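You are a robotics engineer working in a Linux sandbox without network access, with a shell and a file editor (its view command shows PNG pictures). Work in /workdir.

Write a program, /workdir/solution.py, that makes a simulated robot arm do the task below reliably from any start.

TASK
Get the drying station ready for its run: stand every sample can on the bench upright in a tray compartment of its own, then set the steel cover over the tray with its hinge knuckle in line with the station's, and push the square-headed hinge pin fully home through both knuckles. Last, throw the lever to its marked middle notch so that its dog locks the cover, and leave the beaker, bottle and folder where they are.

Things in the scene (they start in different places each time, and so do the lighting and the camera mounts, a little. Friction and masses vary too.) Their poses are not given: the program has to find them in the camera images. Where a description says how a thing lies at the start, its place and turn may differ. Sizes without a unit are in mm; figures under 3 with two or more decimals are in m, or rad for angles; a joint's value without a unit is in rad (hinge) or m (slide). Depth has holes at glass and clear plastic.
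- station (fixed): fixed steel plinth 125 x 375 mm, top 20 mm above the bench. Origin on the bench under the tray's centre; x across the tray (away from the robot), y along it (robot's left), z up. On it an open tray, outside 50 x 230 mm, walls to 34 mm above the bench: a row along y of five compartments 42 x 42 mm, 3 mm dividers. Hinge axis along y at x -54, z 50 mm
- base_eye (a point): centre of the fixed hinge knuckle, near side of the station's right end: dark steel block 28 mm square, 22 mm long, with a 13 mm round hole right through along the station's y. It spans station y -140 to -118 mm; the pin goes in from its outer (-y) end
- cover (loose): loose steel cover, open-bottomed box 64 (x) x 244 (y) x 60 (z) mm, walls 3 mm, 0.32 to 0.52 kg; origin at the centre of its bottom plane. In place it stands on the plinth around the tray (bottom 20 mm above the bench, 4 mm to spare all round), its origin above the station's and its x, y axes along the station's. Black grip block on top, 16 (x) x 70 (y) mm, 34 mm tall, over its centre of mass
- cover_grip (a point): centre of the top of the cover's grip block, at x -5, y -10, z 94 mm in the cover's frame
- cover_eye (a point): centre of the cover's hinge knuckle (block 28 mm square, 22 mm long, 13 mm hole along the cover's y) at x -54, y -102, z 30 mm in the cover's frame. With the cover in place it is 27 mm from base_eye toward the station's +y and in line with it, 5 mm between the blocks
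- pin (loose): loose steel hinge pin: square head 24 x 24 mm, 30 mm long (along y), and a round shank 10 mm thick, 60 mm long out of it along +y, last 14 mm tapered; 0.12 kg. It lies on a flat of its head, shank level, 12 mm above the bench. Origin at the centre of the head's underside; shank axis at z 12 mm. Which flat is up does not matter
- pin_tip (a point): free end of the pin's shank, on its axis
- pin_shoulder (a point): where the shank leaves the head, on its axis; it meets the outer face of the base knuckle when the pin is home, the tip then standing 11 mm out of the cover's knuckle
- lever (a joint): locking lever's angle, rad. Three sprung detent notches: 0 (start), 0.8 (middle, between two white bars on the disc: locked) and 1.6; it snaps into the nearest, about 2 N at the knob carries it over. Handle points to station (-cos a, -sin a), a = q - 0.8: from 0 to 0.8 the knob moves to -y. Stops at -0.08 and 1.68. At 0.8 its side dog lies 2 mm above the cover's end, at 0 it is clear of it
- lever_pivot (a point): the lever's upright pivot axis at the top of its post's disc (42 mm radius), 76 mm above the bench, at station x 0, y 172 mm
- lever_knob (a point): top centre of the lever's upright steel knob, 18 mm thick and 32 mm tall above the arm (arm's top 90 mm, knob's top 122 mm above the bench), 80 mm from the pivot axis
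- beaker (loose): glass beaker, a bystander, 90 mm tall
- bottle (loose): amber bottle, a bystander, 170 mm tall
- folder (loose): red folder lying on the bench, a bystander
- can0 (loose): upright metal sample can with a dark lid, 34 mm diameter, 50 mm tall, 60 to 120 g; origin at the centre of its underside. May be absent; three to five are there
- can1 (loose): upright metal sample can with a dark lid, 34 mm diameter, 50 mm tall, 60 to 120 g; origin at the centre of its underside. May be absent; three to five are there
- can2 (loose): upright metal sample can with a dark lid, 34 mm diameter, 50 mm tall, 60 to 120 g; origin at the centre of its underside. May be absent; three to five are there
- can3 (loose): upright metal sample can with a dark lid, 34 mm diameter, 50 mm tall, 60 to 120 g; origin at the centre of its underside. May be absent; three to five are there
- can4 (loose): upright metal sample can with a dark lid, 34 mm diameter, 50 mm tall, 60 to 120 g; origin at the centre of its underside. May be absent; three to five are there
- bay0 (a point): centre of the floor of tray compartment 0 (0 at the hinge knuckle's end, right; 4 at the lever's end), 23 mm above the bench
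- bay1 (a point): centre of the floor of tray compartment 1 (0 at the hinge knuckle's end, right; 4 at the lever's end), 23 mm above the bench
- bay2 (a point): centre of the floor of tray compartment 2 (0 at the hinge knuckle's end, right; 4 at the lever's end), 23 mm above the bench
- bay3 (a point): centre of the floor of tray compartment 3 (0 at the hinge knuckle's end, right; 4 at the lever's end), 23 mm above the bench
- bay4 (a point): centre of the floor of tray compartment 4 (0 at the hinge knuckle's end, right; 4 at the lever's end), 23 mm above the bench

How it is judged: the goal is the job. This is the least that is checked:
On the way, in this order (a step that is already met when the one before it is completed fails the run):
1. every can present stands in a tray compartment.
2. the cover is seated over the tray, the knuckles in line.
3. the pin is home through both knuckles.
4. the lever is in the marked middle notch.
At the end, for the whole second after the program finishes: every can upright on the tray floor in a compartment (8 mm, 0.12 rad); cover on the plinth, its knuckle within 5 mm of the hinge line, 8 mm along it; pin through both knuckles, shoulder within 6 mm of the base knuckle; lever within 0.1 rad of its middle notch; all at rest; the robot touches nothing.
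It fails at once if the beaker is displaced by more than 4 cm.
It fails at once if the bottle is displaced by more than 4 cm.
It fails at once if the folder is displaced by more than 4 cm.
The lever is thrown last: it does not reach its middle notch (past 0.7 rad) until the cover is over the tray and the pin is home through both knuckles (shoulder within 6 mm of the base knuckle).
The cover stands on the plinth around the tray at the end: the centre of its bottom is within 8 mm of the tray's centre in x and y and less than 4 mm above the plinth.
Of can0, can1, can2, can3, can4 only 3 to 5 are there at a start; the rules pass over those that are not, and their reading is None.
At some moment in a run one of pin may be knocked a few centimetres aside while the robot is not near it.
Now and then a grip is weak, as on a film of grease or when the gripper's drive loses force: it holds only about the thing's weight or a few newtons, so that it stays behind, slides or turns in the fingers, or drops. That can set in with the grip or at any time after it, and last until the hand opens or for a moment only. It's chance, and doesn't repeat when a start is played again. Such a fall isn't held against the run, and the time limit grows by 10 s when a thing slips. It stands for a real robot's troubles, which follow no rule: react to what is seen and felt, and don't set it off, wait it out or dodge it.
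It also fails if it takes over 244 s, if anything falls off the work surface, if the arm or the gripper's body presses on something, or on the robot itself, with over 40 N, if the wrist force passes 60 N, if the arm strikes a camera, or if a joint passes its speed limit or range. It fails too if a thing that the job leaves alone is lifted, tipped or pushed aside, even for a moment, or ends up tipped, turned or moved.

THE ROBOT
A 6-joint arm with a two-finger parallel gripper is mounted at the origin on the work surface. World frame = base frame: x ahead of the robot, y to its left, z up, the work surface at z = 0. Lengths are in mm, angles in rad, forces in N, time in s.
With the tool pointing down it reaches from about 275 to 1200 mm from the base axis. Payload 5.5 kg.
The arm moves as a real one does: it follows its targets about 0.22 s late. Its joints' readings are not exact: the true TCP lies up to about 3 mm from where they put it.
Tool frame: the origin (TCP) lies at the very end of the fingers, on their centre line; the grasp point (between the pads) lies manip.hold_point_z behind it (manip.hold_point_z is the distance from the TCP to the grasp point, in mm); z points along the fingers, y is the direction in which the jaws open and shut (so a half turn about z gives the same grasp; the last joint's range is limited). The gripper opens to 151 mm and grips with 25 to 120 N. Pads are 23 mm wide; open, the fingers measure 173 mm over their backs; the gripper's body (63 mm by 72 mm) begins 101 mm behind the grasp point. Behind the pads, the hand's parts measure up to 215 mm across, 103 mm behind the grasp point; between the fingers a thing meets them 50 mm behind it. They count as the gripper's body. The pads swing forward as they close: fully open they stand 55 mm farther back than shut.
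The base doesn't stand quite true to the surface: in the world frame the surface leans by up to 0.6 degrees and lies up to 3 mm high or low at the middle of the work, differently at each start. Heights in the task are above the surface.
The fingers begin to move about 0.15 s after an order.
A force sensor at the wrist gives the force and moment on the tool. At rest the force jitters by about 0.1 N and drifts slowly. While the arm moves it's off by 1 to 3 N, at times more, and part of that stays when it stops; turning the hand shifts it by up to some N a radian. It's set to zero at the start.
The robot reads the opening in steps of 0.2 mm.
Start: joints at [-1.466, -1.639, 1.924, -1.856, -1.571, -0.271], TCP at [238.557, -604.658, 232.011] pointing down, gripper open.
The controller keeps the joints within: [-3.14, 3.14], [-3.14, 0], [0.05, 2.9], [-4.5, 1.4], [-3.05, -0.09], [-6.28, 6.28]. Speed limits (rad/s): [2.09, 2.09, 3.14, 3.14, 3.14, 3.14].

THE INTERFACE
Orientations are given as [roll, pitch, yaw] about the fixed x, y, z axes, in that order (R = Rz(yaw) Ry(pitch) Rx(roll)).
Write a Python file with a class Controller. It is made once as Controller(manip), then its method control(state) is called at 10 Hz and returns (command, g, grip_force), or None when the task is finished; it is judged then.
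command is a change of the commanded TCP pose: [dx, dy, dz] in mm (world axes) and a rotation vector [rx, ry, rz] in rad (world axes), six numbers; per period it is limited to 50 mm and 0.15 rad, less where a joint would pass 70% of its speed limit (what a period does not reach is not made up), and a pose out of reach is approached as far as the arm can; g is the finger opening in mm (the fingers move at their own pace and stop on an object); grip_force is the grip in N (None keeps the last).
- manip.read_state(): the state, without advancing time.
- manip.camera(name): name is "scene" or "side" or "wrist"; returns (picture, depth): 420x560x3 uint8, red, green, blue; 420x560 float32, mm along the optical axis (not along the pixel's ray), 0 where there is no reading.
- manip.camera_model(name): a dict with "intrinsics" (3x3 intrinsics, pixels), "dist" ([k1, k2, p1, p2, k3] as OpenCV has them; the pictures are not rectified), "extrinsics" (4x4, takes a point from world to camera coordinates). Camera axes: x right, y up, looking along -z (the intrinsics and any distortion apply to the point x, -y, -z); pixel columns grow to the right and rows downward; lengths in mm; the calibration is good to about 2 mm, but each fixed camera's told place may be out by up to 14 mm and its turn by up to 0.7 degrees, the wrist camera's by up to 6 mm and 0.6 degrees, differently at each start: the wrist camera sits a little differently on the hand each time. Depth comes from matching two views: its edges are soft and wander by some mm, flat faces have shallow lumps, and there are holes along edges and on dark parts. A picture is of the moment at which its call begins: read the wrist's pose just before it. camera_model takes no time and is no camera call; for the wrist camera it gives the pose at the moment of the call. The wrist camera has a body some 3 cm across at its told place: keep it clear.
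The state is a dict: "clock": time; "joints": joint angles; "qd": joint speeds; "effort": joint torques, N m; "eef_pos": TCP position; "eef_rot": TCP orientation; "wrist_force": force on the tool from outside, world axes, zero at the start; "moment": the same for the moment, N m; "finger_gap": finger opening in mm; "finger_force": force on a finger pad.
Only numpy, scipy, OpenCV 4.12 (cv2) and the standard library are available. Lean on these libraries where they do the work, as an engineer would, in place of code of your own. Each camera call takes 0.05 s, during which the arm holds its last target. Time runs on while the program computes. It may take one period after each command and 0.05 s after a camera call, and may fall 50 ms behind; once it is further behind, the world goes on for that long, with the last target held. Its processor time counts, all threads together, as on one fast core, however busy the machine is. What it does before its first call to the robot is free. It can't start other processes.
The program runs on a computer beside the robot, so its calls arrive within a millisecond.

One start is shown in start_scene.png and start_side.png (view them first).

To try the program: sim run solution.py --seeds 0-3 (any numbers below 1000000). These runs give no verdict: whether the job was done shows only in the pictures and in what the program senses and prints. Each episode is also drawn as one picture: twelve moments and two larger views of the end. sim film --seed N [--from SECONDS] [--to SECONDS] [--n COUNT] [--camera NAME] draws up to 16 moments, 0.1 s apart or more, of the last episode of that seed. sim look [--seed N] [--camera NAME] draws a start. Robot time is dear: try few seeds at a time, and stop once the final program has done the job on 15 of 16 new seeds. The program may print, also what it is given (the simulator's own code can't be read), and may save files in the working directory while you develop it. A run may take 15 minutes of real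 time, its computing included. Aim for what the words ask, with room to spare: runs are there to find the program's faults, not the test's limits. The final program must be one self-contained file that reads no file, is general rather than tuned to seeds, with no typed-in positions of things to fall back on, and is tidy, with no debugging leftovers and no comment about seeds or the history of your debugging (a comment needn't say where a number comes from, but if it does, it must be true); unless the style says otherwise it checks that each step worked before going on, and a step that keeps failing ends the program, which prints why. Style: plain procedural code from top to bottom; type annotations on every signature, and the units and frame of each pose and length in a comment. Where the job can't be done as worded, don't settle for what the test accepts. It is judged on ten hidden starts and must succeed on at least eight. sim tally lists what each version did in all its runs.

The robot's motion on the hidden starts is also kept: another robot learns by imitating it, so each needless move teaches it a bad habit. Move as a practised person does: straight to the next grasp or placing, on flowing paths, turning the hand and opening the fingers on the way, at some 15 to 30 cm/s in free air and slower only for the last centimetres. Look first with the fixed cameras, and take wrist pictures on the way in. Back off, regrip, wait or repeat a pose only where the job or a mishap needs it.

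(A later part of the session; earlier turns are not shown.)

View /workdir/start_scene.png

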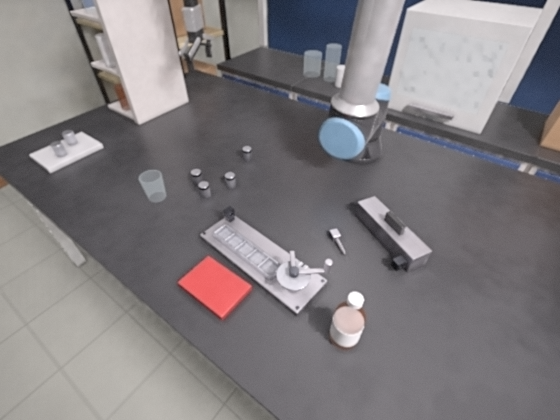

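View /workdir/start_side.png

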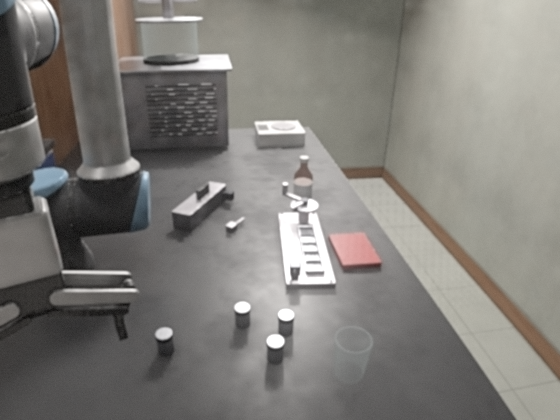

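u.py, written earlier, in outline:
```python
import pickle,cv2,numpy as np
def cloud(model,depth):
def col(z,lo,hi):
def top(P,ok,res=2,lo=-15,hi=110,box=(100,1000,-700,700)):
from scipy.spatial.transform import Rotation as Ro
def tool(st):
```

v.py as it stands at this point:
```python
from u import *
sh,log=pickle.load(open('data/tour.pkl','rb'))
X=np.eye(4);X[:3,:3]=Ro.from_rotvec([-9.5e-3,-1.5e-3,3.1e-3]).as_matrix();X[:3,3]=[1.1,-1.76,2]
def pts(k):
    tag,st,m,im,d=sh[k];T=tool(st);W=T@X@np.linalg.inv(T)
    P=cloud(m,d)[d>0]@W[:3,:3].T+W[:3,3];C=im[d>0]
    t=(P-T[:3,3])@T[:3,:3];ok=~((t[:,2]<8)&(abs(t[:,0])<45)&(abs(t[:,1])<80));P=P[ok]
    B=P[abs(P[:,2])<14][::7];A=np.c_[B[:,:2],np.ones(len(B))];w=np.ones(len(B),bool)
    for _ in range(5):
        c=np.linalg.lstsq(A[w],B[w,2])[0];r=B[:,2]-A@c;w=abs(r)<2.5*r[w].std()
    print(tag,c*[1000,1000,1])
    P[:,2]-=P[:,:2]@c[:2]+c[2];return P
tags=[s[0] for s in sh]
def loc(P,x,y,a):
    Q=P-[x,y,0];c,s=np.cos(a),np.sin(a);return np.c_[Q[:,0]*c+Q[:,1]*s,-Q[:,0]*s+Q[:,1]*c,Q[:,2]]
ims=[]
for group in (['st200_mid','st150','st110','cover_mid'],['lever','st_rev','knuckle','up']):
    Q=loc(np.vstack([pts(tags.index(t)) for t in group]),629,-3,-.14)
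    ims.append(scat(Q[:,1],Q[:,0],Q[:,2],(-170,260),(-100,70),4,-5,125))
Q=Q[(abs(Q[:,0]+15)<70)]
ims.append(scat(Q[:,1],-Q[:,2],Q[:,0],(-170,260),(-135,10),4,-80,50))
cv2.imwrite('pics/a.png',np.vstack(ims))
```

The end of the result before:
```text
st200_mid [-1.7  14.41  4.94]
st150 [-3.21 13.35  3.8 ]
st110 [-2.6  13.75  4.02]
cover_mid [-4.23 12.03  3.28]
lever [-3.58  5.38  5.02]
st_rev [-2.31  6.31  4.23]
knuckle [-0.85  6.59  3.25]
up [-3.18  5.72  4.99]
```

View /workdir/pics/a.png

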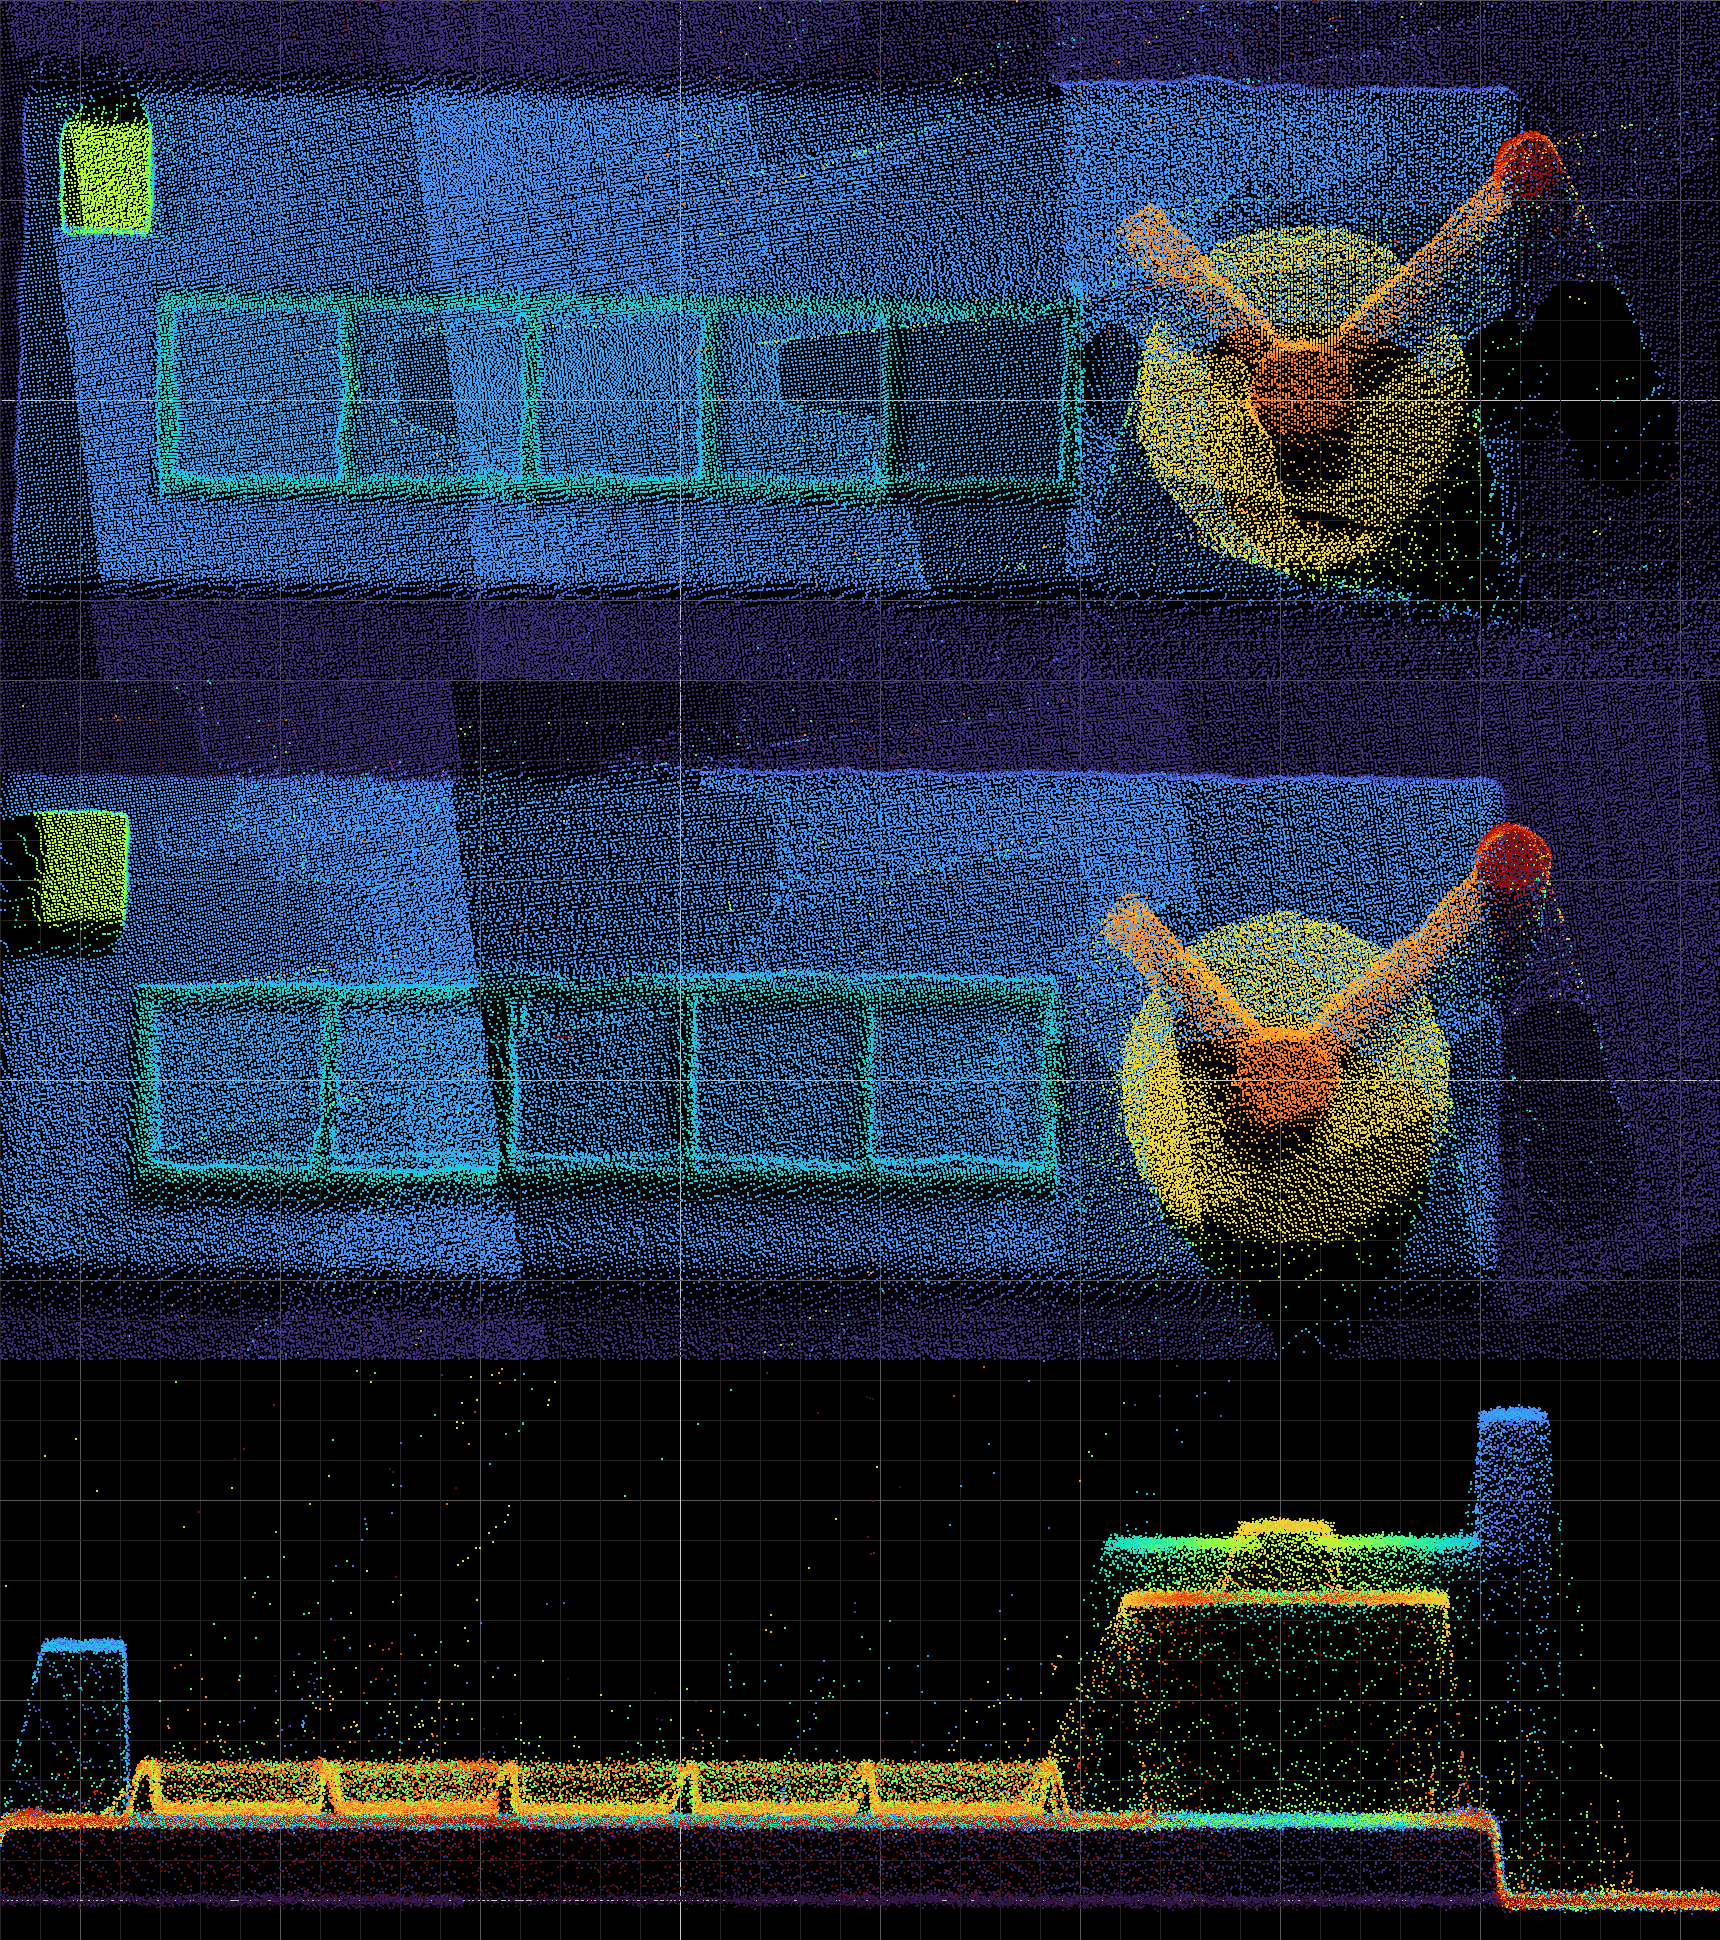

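```bash
cd /workdir; cat > p1.py <<'E'
"""Load the drying station with its cans, seat and pin the cover, and lock it with the lever.

Lengths are in mm, angles in rad, forces in N, times in s. A pose is a 4x4 matrix. Unless a
comment names another frame, poses and points are in the station frame, whose z = 0 is the bench.
Steps that move the robot are generators that yield one command per control period.
"""
from collections.abc import Generator
from dataclasses import dataclass, field
from typing import Any

import cv2
import numpy as np
from numpy.linalg import inv, norm
from scipy.optimize import least_squares
from scipy.spatial import cKDTree
from scipy.spatial.transform import Rotation

cv2.setNumThreads(1)

Array = np.ndarray
Command = tuple[Array, float, float]
Steps = Generator[Command, None, Any]


class Mishap(Exception):
    """One try at a step went wrong; the step may be tried again."""


class GiveUp(Exception):
    """The job cannot go on."""


# ---------------------------------------------------------------- geometry

def pose_at(x: float = 0.0, y: float = 0.0, z: float = 0.0, yaw: float = 0.0) -> Array:
    """A level pose: position in mm and turn about z in rad, in the caller's frame."""
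    c, s = np.cos(yaw), np.sin(yaw)
    return np.array([[c, -s, 0, x], [s, c, 0, y], [0, 0, 1, z], [0, 0, 0, 1]])


def twist(shift: Array, turn: Array) -> Array:
    """The pose made of a shift (mm) and a rotation vector (rad), in the caller's frame."""
    pose = pose_at(*shift)
    pose[:3, :3] = cv2.Rodrigues(np.asarray(turn, float))[0]
    return pose


def apply(pose: Array, points: Array) -> Array:
    """Take points (mm) from a pose's own frame to the frame in which the pose is given."""
    return points @ pose[:3, :3].T.astype(points.dtype) + pose[:3, 3].astype(points.dtype)


def yaw_of(pose: Array) -> float:
    """Heading of a pose's x axis, rad."""
    return float(np.arctan2(pose[1, 0], pose[0, 0]))


def tilt_of(pose: Array) -> float:
    """Angle between a pose's z axis and its parent frame's, rad."""
    return float(np.arccos(np.clip(pose[2, 2], -1, 1)))


def hand_down(x: float, y: float, z: float, yaw: float) -> Array:
    """TCP pose (mm, rad, caller's frame) with the fingers down and the camera's side toward yaw."""
    return pose_at(x, y, z, yaw) @ np.diag([1.0, -1.0, -1.0, 1.0])


# ---------------------------------------------------------------- shapes of the things

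# A shape is a union of parts, one per row: x, y and z ranges (mm, the thing's own frame) and a
# kind. A cylinder is given by the box around it.
BOX, UPRIGHT_CYLINDER, Y_CYLINDER = 0, 1, 2
STATION = np.array([
    [-77.5, 47.5, -150, 225, -20, 20, BOX],             # plinth
    [-25, 25, -115, 115, 0, 23, BOX],                   # tray floor
    [-25, -21, -115, 115, 0, 34, BOX],                  # tray walls
    [21, 25, -115, 115, 0, 34, BOX],
    [-25, 25, -115, -111, 0, 34, BOX],
    [-25, 25, 111, 115, 0, 34, BOX],
    *[[-25, 25, y - 1.5, y + 1.5, 0, 34, BOX] for y in (-67.5, -22.5, 22.5, 67.5)],
    [-68, -40, -140, -118, 0, 64, BOX],                 # base knuckle
    [-42, 42, 130, 214, 68, 76, UPRIGHT_CYLINDER],      # disc
    [-13, 13, 159, 185, 0, 94, UPRIGHT_CYLINDER]])      # post and hub
LEVER = np.array([                                      # origin under the pivot, handle along -x
    [-80, 0, -6, 6, 80, 90, BOX],                       # arm
    [-6, 6, -62, 0, 82, 90, BOX],                       # dog
    [-89, -71, -9, 9, 80, 122, UPRIGHT_CYLINDER]])      # knob
COVER = np.array([
    [-32, 32, -122, 122, 0, 60, BOX],
    [-13, 3, -45, 25, 30, 94, BOX],                     # grip block
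    [-68, -40, -113, -91, 16, 44, BOX]])                # knuckle
PIN = np.array([
    [-12, 12, -15, 15, 0, 24, BOX],                     # head
    [-5, 5, 0, 64, 7, 17, Y_CYLINDER],                  # shank
    [-3, 3, 0, 75, 9, 15, Y_CYLINDER]])                 # tapered end
CAN = np.array([[-17, 17, -17, 17, 0, 50, UPRIGHT_CYLINDER]])

# Where the things belong (mm, station frame).
BAYS = [pose_at(0, y, 23) for y in (-90, -45, 0, 45, 90)]
COVER_SEAT = pose_at(0, 0, 20)
PIN_HOME = pose_at(-54, -155, 38)
LEVER_LOCKED = 0.8                                      # rad


def lever_pose(angle: float) -> Array:
    """Pose of the lever's shape (station frame) at a joint angle in rad."""
    return pose_at(0, 172, 0, angle - LEVER_LOCKED)


def surface_distance(shape: Array, points: Array) -> Array:
    """Signed distance (mm, negative inside) from points in a shape's own frame to its surface."""
    centre = (shape[:, 0:6:2] + shape[:, 1:6:2]) / 2
    half = (shape[:, 1:6:2] - shape[:, 0:6:2]) / 2
    offset = np.abs(points.T[:, None, :] - centre.T[:, :, None])
    beyond = offset - half.T[:, :, None]
    for kind, across in ((UPRIGHT_CYLINDER, 1), (Y_CYLINDER, 2)):
        rows = shape[:, 6] == kind
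        beyond[0, rows] = np.sqrt(offset[0, rows] ** 2 + offset[across, rows] ** 2) - half[rows, :1]
        beyond[across, rows] = -np.inf
    outside = np.sqrt((np.maximum(beyond, 0) ** 2).sum(axis=0))
    return (outside + np.minimum(beyond.max(axis=0), 0)).min(axis=0)


def close_to(points: Array, shape: Array, pose: Array, margin: float) -> Array:
    """Mask of the points inside a posed shape or within a margin (mm) of it; one frame for both."""
    local = apply(inv(pose), points)
    low, high = shape[:, 0:6:2].min(axis=0) - margin, shape[:, 1:6:2].max(axis=0) + margin
    mask = ((local > low) & (local < high)).all(axis=1)
    mask[mask] = surface_distance(shape, local[mask]) < margin
    return mask


def without(points: Array, things: list[tuple[Array, Array]], margin: float) -> Array:
    """The points farther than a margin (mm) from every (shape, pose); one frame for all."""
    for shape, pose in things:
        points = points[~close_to(points, shape, pose, margin)]
    return points


def thinned(points: Array, count: int) -> Array:
    """At most `count` of the points, evenly picked."""
    return points[np.linspace(0, len(points) - 1, min(count, len(points))).astype(int)]


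# How far a fit may expect to move a pose: mm along, then rad about, the thing's own x, y and z.
SLIDE = np.array([20, 20, 0, 0, 0, 0.3])
SLIDE_ROUND = np.array([20, 20, 0, 0, 0, 0])
IN_FINGERS = np.array([1, 10, 10, 0.3, 0.003, 0.01])
ANYHOW = np.array([20, 20, 20, 0.5, 0.5, 0.5])


def fit(points: Array, shape: Array, guess: Array, freedom: Array, reach: float = 10.0) -> Array:
    """Move a guessed pose, about `reach` mm wrong at most, until the shape lies on the points."""
    near = thinned(points[close_to(points, shape, guess, reach)], 1200).astype(float)
    if len(near) < 15:
        return guess
    height = near[:, 2].copy()
    near[:, 2] = np.maximum(height, 3)                  # so that bench points repel the shape
    free = freedom > 0

    def posed(values: Array) -> Array:
        change = np.zeros(6)
        change[free] = values * freedom[free]
        return guess @ twist(change[:3], change[3:])

    def misfit(values: Array) -> Array:                 # mm, followed by the pull of the guess
        distance = surface_distance(shape, apply(inv(posed(values)), near))
        return np.r_[np.minimum(distance, height), values]

    values = np.zeros(free.sum())
    for scale in (reach / 3, 0.8):
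        values = least_squares(misfit, values, loss="cauchy", f_scale=scale, ftol=1e-3,
                               x_scale=0.2, max_nfev=10).x
    return posed(values)


def support(points: Array, shape: Array, pose: Array, slack: float = 2.0) -> int:
    """Number of points above the bench within `slack` mm of a posed shape, less those inside it."""
    near = points[close_to(points, shape, pose, slack)]
    distance = surface_distance(shape, apply(inv(pose), near + [0, 0, 4] * (near[:, 2:] < 5)))
    return int(((distance > -slack) & (near[:, 2] > 5)).sum() - 2 * (distance < -slack).sum())


def best_fit(points: Array, shape: Array, guesses: list[Array], freedom: Array,
             reach: float, slack: float) -> Array:
    """The best supported of the fits from several guesses; reach and slack in mm, as above."""
    return max((fit(points, shape, guess, freedom, reach) for guess in guesses),
               key=lambda pose: support(points, shape, pose, slack))


def levelling(points: Array, band: float) -> Array:
    """Pose of the bench plane in the points' frame, where it lies within `band` mm of z = 0."""
    points = thinned(points, 3000).astype(float)
    design = np.c_[points[:, :2], np.ones(len(points))]
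    plane = np.zeros(3)
    for limit in np.geomspace(band, band / 5, 5):
        flat = np.abs(points[:, 2] - design @ plane) < limit
        if flat.sum() > 100:
            plane = np.linalg.lstsq(design[flat], points[flat, 2], rcond=None)[0]
    return twist(np.array([0, 0, plane[2]]), np.array([plane[1], -plane[0], 0]))


def layer(points: Array, low: float, high: float) -> Array:
    """The points between two heights above the bench, mm."""
    return points[(points[:, 2] > low) & (points[:, 2] < high)]


def clumps(points: Array, radius: float, least: int) -> list[Array]:
    """Centres (mm) of the spots with at least `least` points within a radius, densest first."""
    found = []
    while len(points) >= least:
        counts = cKDTree(points[:, :2]).query_ball_point(points[:, :2], radius, return_length=True)
        if counts.max() < least:
            break
        distance = norm(points[:, :2] - points[counts.argmax(), :2], axis=1)
        found.append(points[distance < 1.3 * radius].mean(axis=0))
        points = points[distance > 2 * radius]
    return found


def slab_guesses(points: Array, centre: tuple[float, float]) -> list[Array]:
    """Both poses, half a turn apart, of a long thing whose flat top is the points' largest patch.

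    `centre` is the middle of that top in the thing's own frame, mm; its length runs along y.
    """
    cell = 5.0                                          # mm
    if len(points) < 100:
        return []
    corner = points[:, :2].min(axis=0) - 4 * cell
    index = ((points[:, :2] - corner) / cell).astype(int)
    grid = np.zeros(index.max(axis=0)[::-1] + 5, np.uint8)
    grid[index[:, 1], index[:, 0]] = 1
    grid = cv2.morphologyEx(grid, cv2.MORPH_CLOSE, np.ones((2, 2), np.uint8), anchor=(0, 0))
    grid = cv2.morphologyEx(grid, cv2.MORPH_OPEN, np.ones((5, 5), np.uint8))
    outlines = cv2.findContours(grid, cv2.RETR_EXTERNAL, cv2.CHAIN_APPROX_SIMPLE)[0]
    if not outlines:
        return []
    middle, (width, length), degrees = cv2.minAreaRect(max(outlines, key=cv2.contourArea))
    x, y = corner + (np.array(middle) + 1.5) * cell
    yaw = np.radians(degrees + (90 if width > length else 0))
    return [pose_at(x, y, 0, yaw + flip) @ pose_at(-centre[0], -centre[1]) for flip in (0, np.pi)]


# ---------------------------------------------------------------- the robot and its cameras

@dataclass
class Rig:
    """What the program knows about the robot and the bench."""
    manip: Any
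    state: dict[str, Any]
    command: Array                                      # commanded TCP pose, world frame
    frame: Array = field(default_factory=pose_at)       # station frame, in the world frame
    mount: Array = field(default_factory=pose_at)       # wrist camera pose, tool frame
    fixed: dict[str, Array] = field(default_factory=dict)   # fixed cameras' poses
    rays: dict[str, Array] = field(default_factory=dict)    # per pixel, camera frame, depth 1 mm
    velocity: Array = field(default_factory=lambda: np.zeros(3))    # commanded, mm/s
    spin: Array = field(default_factory=lambda: np.zeros(3))        # commanded, rad/s
    opening: float = 151.0                              # ordered finger opening, mm
    grip: float = 30.0                                  # N
    held_width: float = 0.0                             # mm between the pads; 0 with an empty hand
    bystanders: list[Array] = field(default_factory=list)   # x, y, radius and top of each, mm
    folder: Array = field(default_factory=lambda: np.zeros((0, 2)))     # x, y of its face, mm
    cans: list[Array] = field(default_factory=list)     # poses of the cans outside the tray
    filled: list[int] = field(default_factory=list)     # numbers of the bays that hold a can
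    cover: Array = field(default_factory=pose_at)       # pose
    pin: Array = field(default_factory=pose_at)         # pose


def tool_in_world(state: dict[str, Any]) -> Array:
    """Measured TCP pose, world frame."""
    return twist(state["eef_pos"], Rotation.from_euler("xyz", state["eef_rot"]).as_rotvec())


def measured(rig: Rig) -> Array:
    """Measured TCP pose, station frame."""
    return inv(rig.frame) @ tool_in_world(rig.state)


def commanded(rig: Rig) -> Array:
    """Commanded TCP pose, station frame."""
    return inv(rig.frame) @ rig.command


def pixel_rays(model: dict[str, Array]) -> Array:
    """For each pixel, the point (mm, camera frame) that it sees at a depth of 1 mm."""
    pixels = np.mgrid[:560, :420].T.reshape(-1, 1, 2).astype(np.float32)
    flat = cv2.undistortPoints(pixels, np.array(model["intrinsics"]), np.array(model["dist"]))
    x, y = flat.reshape(420, 560, 2).transpose(2, 0, 1)
    return np.dstack([x, -y, -np.ones_like(x)])


def cloud(rig: Rig, camera: str, depth: Array, pose: Array) -> Array:
    """A depth picture as one point per pixel (mm), in the frame of the camera's given pose."""
    return cv2.transform(rig.rays[camera] * depth[..., None], pose[:3])


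def calibrate_wrist_camera(rig: Rig) -> None:
    """Correct the wrist camera's told pose by the flat faces of the wide open hand that it sees."""
    plate_x, link_x, finger_x = 20.7, 13.2, 11.7        # mm, tool frame: faces toward the camera
    plate_z, plate_slope = -155.6, 0.345                # plate's centre line: z + slope * |y|
    pad_y = rig.state["finger_gap"] / 2
    rig.mount = inv(rig.manip.camera_model("wrist")["extrinsics"] @ tool_in_world(rig.state))
    depth = rig.manip.camera("wrist")[1]
    points = cloud(rig, "wrist", depth, rig.mount)[(depth > 0) & (depth < 220)][::2].astype(float)
    for slack in (8.0, 3.0, 1.5, 1.2, 1.2):
        x, y, z = points.T
        side = np.abs(y)
        rise = z - plate_slope * side - plate_z
        plate = (np.abs(x - plate_x) < slack) & (side > 30) & (side < 85) & (np.abs(rise) < 15)
        link = (np.abs(x - link_x) < slack) & (side > 25) & (side < 70) & (np.abs(rise - 27) < 8)
        pad_level = (z > -84) & (z < -62)
        finger = pad_level & (np.abs(x - finger_x) < slack) & (np.abs(side - pad_y - 4) < 1.5)
        faces = [(plate, [1, 0, 0], x - plate_x), (link, [1, 0, 0], x - link_x),
                 (finger, [1, 0, 0], x - finger_x)]
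        for sign in (1, -1):
            pad = pad_level & (np.abs(sign * y - pad_y) < slack) & (np.abs(x) < 7)
            strip = plate & (sign * y > 40) & (sign * y < 70)
            if strip.sum() < 50:
                raise GiveUp("the wrist camera does not see the open hand")
            faces += [(pad, [0, 1, 0], y - sign * pad_y),
                      (strip, [0, -sign * plate_slope, 1],
                       np.full(len(x), np.percentile(rise[strip], [3, 97]).mean()))]
        rows, errors = [np.c_[np.zeros((3, 3)), 3 * np.eye(3)]], [np.zeros(3)]
        for mask, normal, error in faces:
            weight = 1 / np.sqrt(mask.sum() + 50)
            moment = np.cross(points[mask], normal)
            rows.append(weight * np.c_[np.broadcast_to(normal, moment.shape), moment])
            errors.append(weight * error[mask])
        change = np.linalg.lstsq(np.vstack(rows), -np.concatenate(errors), rcond=None)[0]
        correction = twist(change[:3], change[3:])
        rig.mount, points = correction @ rig.mount, apply(correction, points)


@dataclass
class View:
    """One wrist picture."""
    points: Array                                       # mm; dense along edges, without the hand
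    tool: Array                                         # TCP pose when it was taken
    picture: Array


def wrist_view(rig: Rig) -> View:
    """Take a wrist picture, and level the station frame on the bench that it shows."""
    rig.state = rig.manip.read_state()
    picture, depth = rig.manip.camera("wrist")
    points = cloud(rig, "wrist", depth, rig.mount)
    x, y, z = (points[..., axis] for axis in range(3))
    outside_pads = (np.abs(y) > rig.state["finger_gap"] / 2 - 2) | (z < -55)
    hand = (z < 2) & (np.abs(x) < 25) & (np.abs(y) < 115) & outside_pads & (depth > 0)
    square = np.ones((5, 5), np.uint8)
    keep = (depth > 0) & (depth < 700) & (cv2.dilate(hand.astype(np.uint8), square) == 0)
    sparse = np.zeros_like(keep)
    sparse[::3, ::3] = True
    edge = cv2.morphologyEx(cv2.medianBlur(depth, 3), cv2.MORPH_GRADIENT, square) > 6
    bench = apply(measured(rig), points[::6, ::6][keep[::6, ::6]])
    rig.frame = rig.frame @ levelling(bench, 10)
    return View(apply(measured(rig), points[keep & (edge | sparse)]), measured(rig), picture)


def in_work_area(points: Array) -> Array:
    """Mask of the points (mm, world frame) on the part of the bench in front of the robot."""
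    x, y, z = (points[..., axis] for axis in range(3))
    return (x > 150) & (x < 950) & (np.abs(y) < 650) & (x * x + y * y > 275 ** 2) & (z > -50)


def fixed_points(rig: Rig) -> Array:
    """What both fixed cameras see on the bench, below the hand and the arm, mm."""
    found = []
    for camera, pose in rig.fixed.items():
        depth = rig.manip.camera(camera)[1]
        points = cloud(rig, camera, depth, pose)
        found.append(points[(depth > 0) & (points[..., 2] > 7) & (points[..., 2] < 180)])
    points = np.vstack(found)
    x, y, z = apply(inv(measured(rig)), points).T
    hand = (z < 6) & (np.abs(x) < 35) & (np.abs(y) < rig.state["finger_gap"] / 2 + 50)
    return points[in_work_area(apply(rig.frame, points)) & ~hand]


# ---------------------------------------------------------------- finding the things

def station_things(rig: Rig) -> list[tuple[Array, Array]]:
    """(shape, pose) of the station, its open lever and the cans in its tray."""
    return [(STATION, pose_at()), (LEVER, lever_pose(0))] + [(CAN, BAYS[n]) for n in rig.filled]


def loose_points(rig: Rig, points: Array, also: list[tuple[Array, Array]], margin: float) -> Array:
    """Points above the bench, `margin` mm clear of the station, bystanders and further things."""
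    points = without(layer(points, 7, 125), station_things(rig) + also, margin)
    for x, y, radius, _ in rig.bystanders:
        points = points[norm(points[:, :2] - [x, y], axis=1) > radius + margin]
    on_folder = np.isfinite(cKDTree(rig.folder).query(points[:, :2], distance_upper_bound=15)[0])
    return points[~(on_folder & (points[:, 2] < 24))]


def find_cover(points: Array) -> Array:
    """Pose of the cover, standing on the bench, among loose points."""
    guesses = slab_guesses(layer(points, 54, 66), (0, 0))
    if not guesses:
        raise GiveUp("the cover is not standing on the bench")
    return best_fit(points, COVER, guesses, SLIDE, 20, 4)


def find_standing_cans(points: Array) -> list[Array]:
    """Poses of the cans that stand on the bench, among the fixed cameras' loose points."""
    return [fit(points, CAN, pose_at(x, y), SLIDE_ROUND)
            for x, y, _ in clumps(layer(points, 44, 56), 17, 25)]


def find_pin(points: Array) -> Array | None:
    """Pose of the pin, lying on the bench, among loose points; None if they do not show it."""
    best, most = None, 40
    for x, y, _ in clumps(thinned(layer(points, 19, 29), 1500), 15, 10)[:3]:
        near = thinned(points[norm(points[:, :2] - [x, y], axis=1) < 85], 1500)
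        if len(layer(near[norm(near[:, :2] - [x, y], axis=1) < 25], 30, 125)) > 15:
            continue                                    # the flank of something taller
        guess = max((pose_at(x, y, 0, yaw) for yaw in np.arange(0, 2 * np.pi, 0.2)),
                    key=lambda pose: close_to(near, PIN[1:], pose, 4).sum())
        pose = fit(near, PIN, guess, SLIDE)
        if support(near, PIN, pose, 3) > most:
            best, most = pose, support(near, PIN, pose, 3)
    return best


def find_glass(rig: Rig, depth: Array) -> list[Array]:
    """x, y, radius and top (mm) of the beaker, which is a large hole in the scene camera's depth."""
    holes = cv2.morphologyEx((depth == 0).astype(np.uint8), cv2.MORPH_OPEN, np.ones((7, 7), np.uint8))
    camera, found = rig.fixed["scene"], []
    for column, row in cv2.connectedComponentsWithStats(holes)[3][1:].astype(int):
        ray = camera[:3, :3] @ rig.rays["scene"][row, column]
        middle = camera[:3, 3] + ray * (48 - camera[2, 3]) / ray[2]
        if ray[2] < 0 and in_work_area(apply(rig.frame, middle)):
            found.append(np.array([middle[0], middle[1], 40, 90]))
    return found


def survey(rig: Rig) -> None:
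    """Place both fixed cameras relative to the station, then find everything on the bench."""
    stations, pictures, folder = [], {}, []
    for camera in ("scene", "side"):
        told = inv(rig.manip.camera_model(camera)["extrinsics"])
        picture, depth = pictures[camera] = rig.manip.camera(camera)
        points = cloud(rig, camera, depth, told)
        keep = (depth > 0) & in_work_area(points)
        bench = levelling(points[keep], 40)
        points = apply(inv(bench), points[keep])
        red = picture[keep][:, 0] > 1.25 * picture[keep][:, 1] + 10
        guesses = stations[:1] or slab_guesses(layer(points[~red], 15, 38), (-15, 37.5))
        if not guesses:
            raise GiveUp("the station is not in sight")
        raised = layer(points[~red], 7, 100)
        station = best_fit(raised, STATION, guesses, SLIDE, 35, 4)
        station = fit(layer(points[~red], -10, 100), STATION, station, SLIDE)
        stations.append(station)
        rig.fixed[camera] = inv(bench @ station) @ told
        folder.append(apply(inv(station), layer(points[red], 5, 24))[:, :2])
    half_way = inv(stations[0]) @ stations[1]
    rig.frame = stations[0] @ pose_at(*half_way[:2, 3] / 2, 0, yaw_of(half_way) / 2)
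    rig.folder = thinned(np.vstack(folder), 600)
    points = fixed_points(rig)
    bottles = [np.array([x, y, 40, 170]) for x, y, _ in clumps(layer(points, 150, 178), 20, 30)
               if norm(apply(rig.frame, np.array([x, y, 0]))) > 350]
    rig.bystanders = bottles
    rig.cover = find_cover(loose_points(rig, points, [], 8))
    points = loose_points(rig, points, [(COVER, rig.cover)], 8)
    rig.cans = find_standing_cans(points)
    rig.pin = find_pin(without(points, [(CAN, can) for can in rig.cans], 8))
    rig.bystanders = bottles + find_glass(rig, pictures["scene"][1])
E
cat > off.py <<'E'
import sys,time,glob,pickle
from p1 import *
from u import scat
np.set_printoptions(precision=1,suppress=True,linewidth=170)
class M:
    def __init__(s,d): s.d=d;s.n={}
    def camera_model(s,c): return s.d[c][0]
    def camera(s,c):
        s.n[c]=s.n.get(c,0)+1; return s.d[c+('2' if s.n[c]%2==0 else '')][1:]
    def read_state(s): return s.d['st']
def P(p): return None if p is None else np.r_[p[:2,3],np.degrees(yaw_of(p))]
ims=[]
for i in range(int(sys.argv[1]),int(sys.argv[2])):
    d=pickle.load(open(f'data/start{i}.pkl','rb'));m=M(d)
    rig=Rig(m,d['st'],tool_in_world(d['st']))
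    t=time.process_time()
    rig.rays={c:pixel_rays(m.camera_model(c)) for c in('scene','side','wrist')}
    t0=time.process_time();calibrate_wrist_camera(rig);t1=time.process_time();survey(rig);t2=time.process_time()
    pts=fixed_points(rig)
    lp=loose_points(rig,pts,[(COVER,rig.cover)],8)
    print(i,'t',np.array([t0-t,t1-t0,t2-t1])*1000,'st',P(rig.frame),'cover',P(rig.cover),'pin',P(rig.pin),rig.pin is not None and support(lp,PIN,rig.pin,3),'cans',[support(lp,CAN,c,3) for c in rig.cans],len(rig.bystanders))
    s=.62;im=scat(-pts[:,1],-pts[:,0],pts[:,2],(-600,560),(-300,400),s,0,125,1000)
    px=lambda p:(int((-p[1]+600)*s),int((-p[0]+300)*s))
    for sh,po in station_things(rig)+[(COVER,rig.cover)]+([(PIN,rig.pin)] if rig.pin is not None else [])+[(CAN,c) for c in rig.cans]:
        for r in sh:
            q=apply(po,np.array([[r[a],r[b],0] for a,b in((0,2),(0,3),(1,3),(1,2))]))
            cv2.polylines(im,[np.array([px(p) for p in q])],True,(255,255,255),1)
    for b in rig.bystanders: cv2.circle(im,px(b),int(b[2]*s),(255,0,255),1)
    cv2.putText(im,str(i),(5,20),0,.7,(0,255,255),2);ims.append(im)
while len(ims)%3: ims.append(ims[0]*0)
cv2.imwrite('pics/a.png',np.vstack([np.hstack(ims[i:i+3]) for i in range(0,min(len(ims),12),3)]))
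E
OMP_NUM_THREADS=1 OPENBLAS_NUM_THREADS=1 python3 off.py 0 12
```

View /workdir/pics/a.png

```text
0 t [ 146.9   55.3 1231. ] st [618.5 -20.7  -8.9] cover [-329.8  382.3  174.1] pin [-217.   179.4   56.4] 207 cans [465, 392, 401, 343, 214] 3
1 t [ 119.8   47.7 1115.4] st [ 692.5 -108.2   -6.9] cover [-262.   431.1  129.5] pin [-226.2  120.8   18.8] 125 cans [465, 381, 402, 331, 146, 106] 3
2 t [ 117.6   53.5 1098.3] st [638.7  -3.3   1.7] cover [-212.9  262.5  -40.9] pin [-157.1   46.6   -3. ] 174 cans [389, 287, 347, 320, -130] 3
3 t [ 117.2   54.2 1287.5] st [687.9  48.1   7.5] cover [-245.1  413.3  141.3] pin [-155.7  -49.9  -33.7] 200 cans [489, 402, 423, 328] 3
4 t [ 122.    54.6 1068. ] st [529.5  37.9  -6.8] cover [-184.6  377.9  165.5] pin [-144.3   96.2   12.4] 136 cans [362, 394, 353] 3
5 t [ 121.6   56.1 1267.8] st [644.9   5.6  -3.3] cover [-299.2  397.3  132.9] pin [-210.2   57.2   18.7] 196 cans [422, 417, 382, 380, 303] 3
6 t [ 118.5   52.9 1089.3] st [666.8   4.1  -2.1] cover [-132.5  248.8  153.6] pin [-149.7   10.5  -30.3] 128 cans [325, 269, 176, 253, 203] 3
7 t [100.3  36.1 911.8] st [658.5 -54.5  -4.5] cover [-242.9  384.8  161.1] pin [-171.4  -84.   -33.9] 154 cans [464, 463, 344, 354] 3
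8 t [ 98.6  35.9 963.2] st [616.1 -83.6   4.5] cover [-217.1  379.6  146.4] pin [-144.5  156.5   -8.5] 178 cans [428, 428, 415, 393, 345] 3
9 t [ 111.3   52.5 1261. ] st [578.  -37.8  -6. ] cover [-239.7  297.6  148.2] pin [-150.5  155.2   29.1] 200 cans [534, 458, 390, 459, 323, 98] 3
10 t [ 111.    55.6 1314.2] st [649.1  14.7   5.3] cover [-274.6  291.9  138.4] pin [-197.7   38.   -44.9] 114 cans [466, 365, 352, 311] 3
11 t [ 119.1   53.6 1104.4] st [ 595.6 -105.1   -7.8] cover [-246.4  453.1 -178.2] pin [-155.9  -34.3   19.4] 194 cans [497, 374, 349, 453] 3
```

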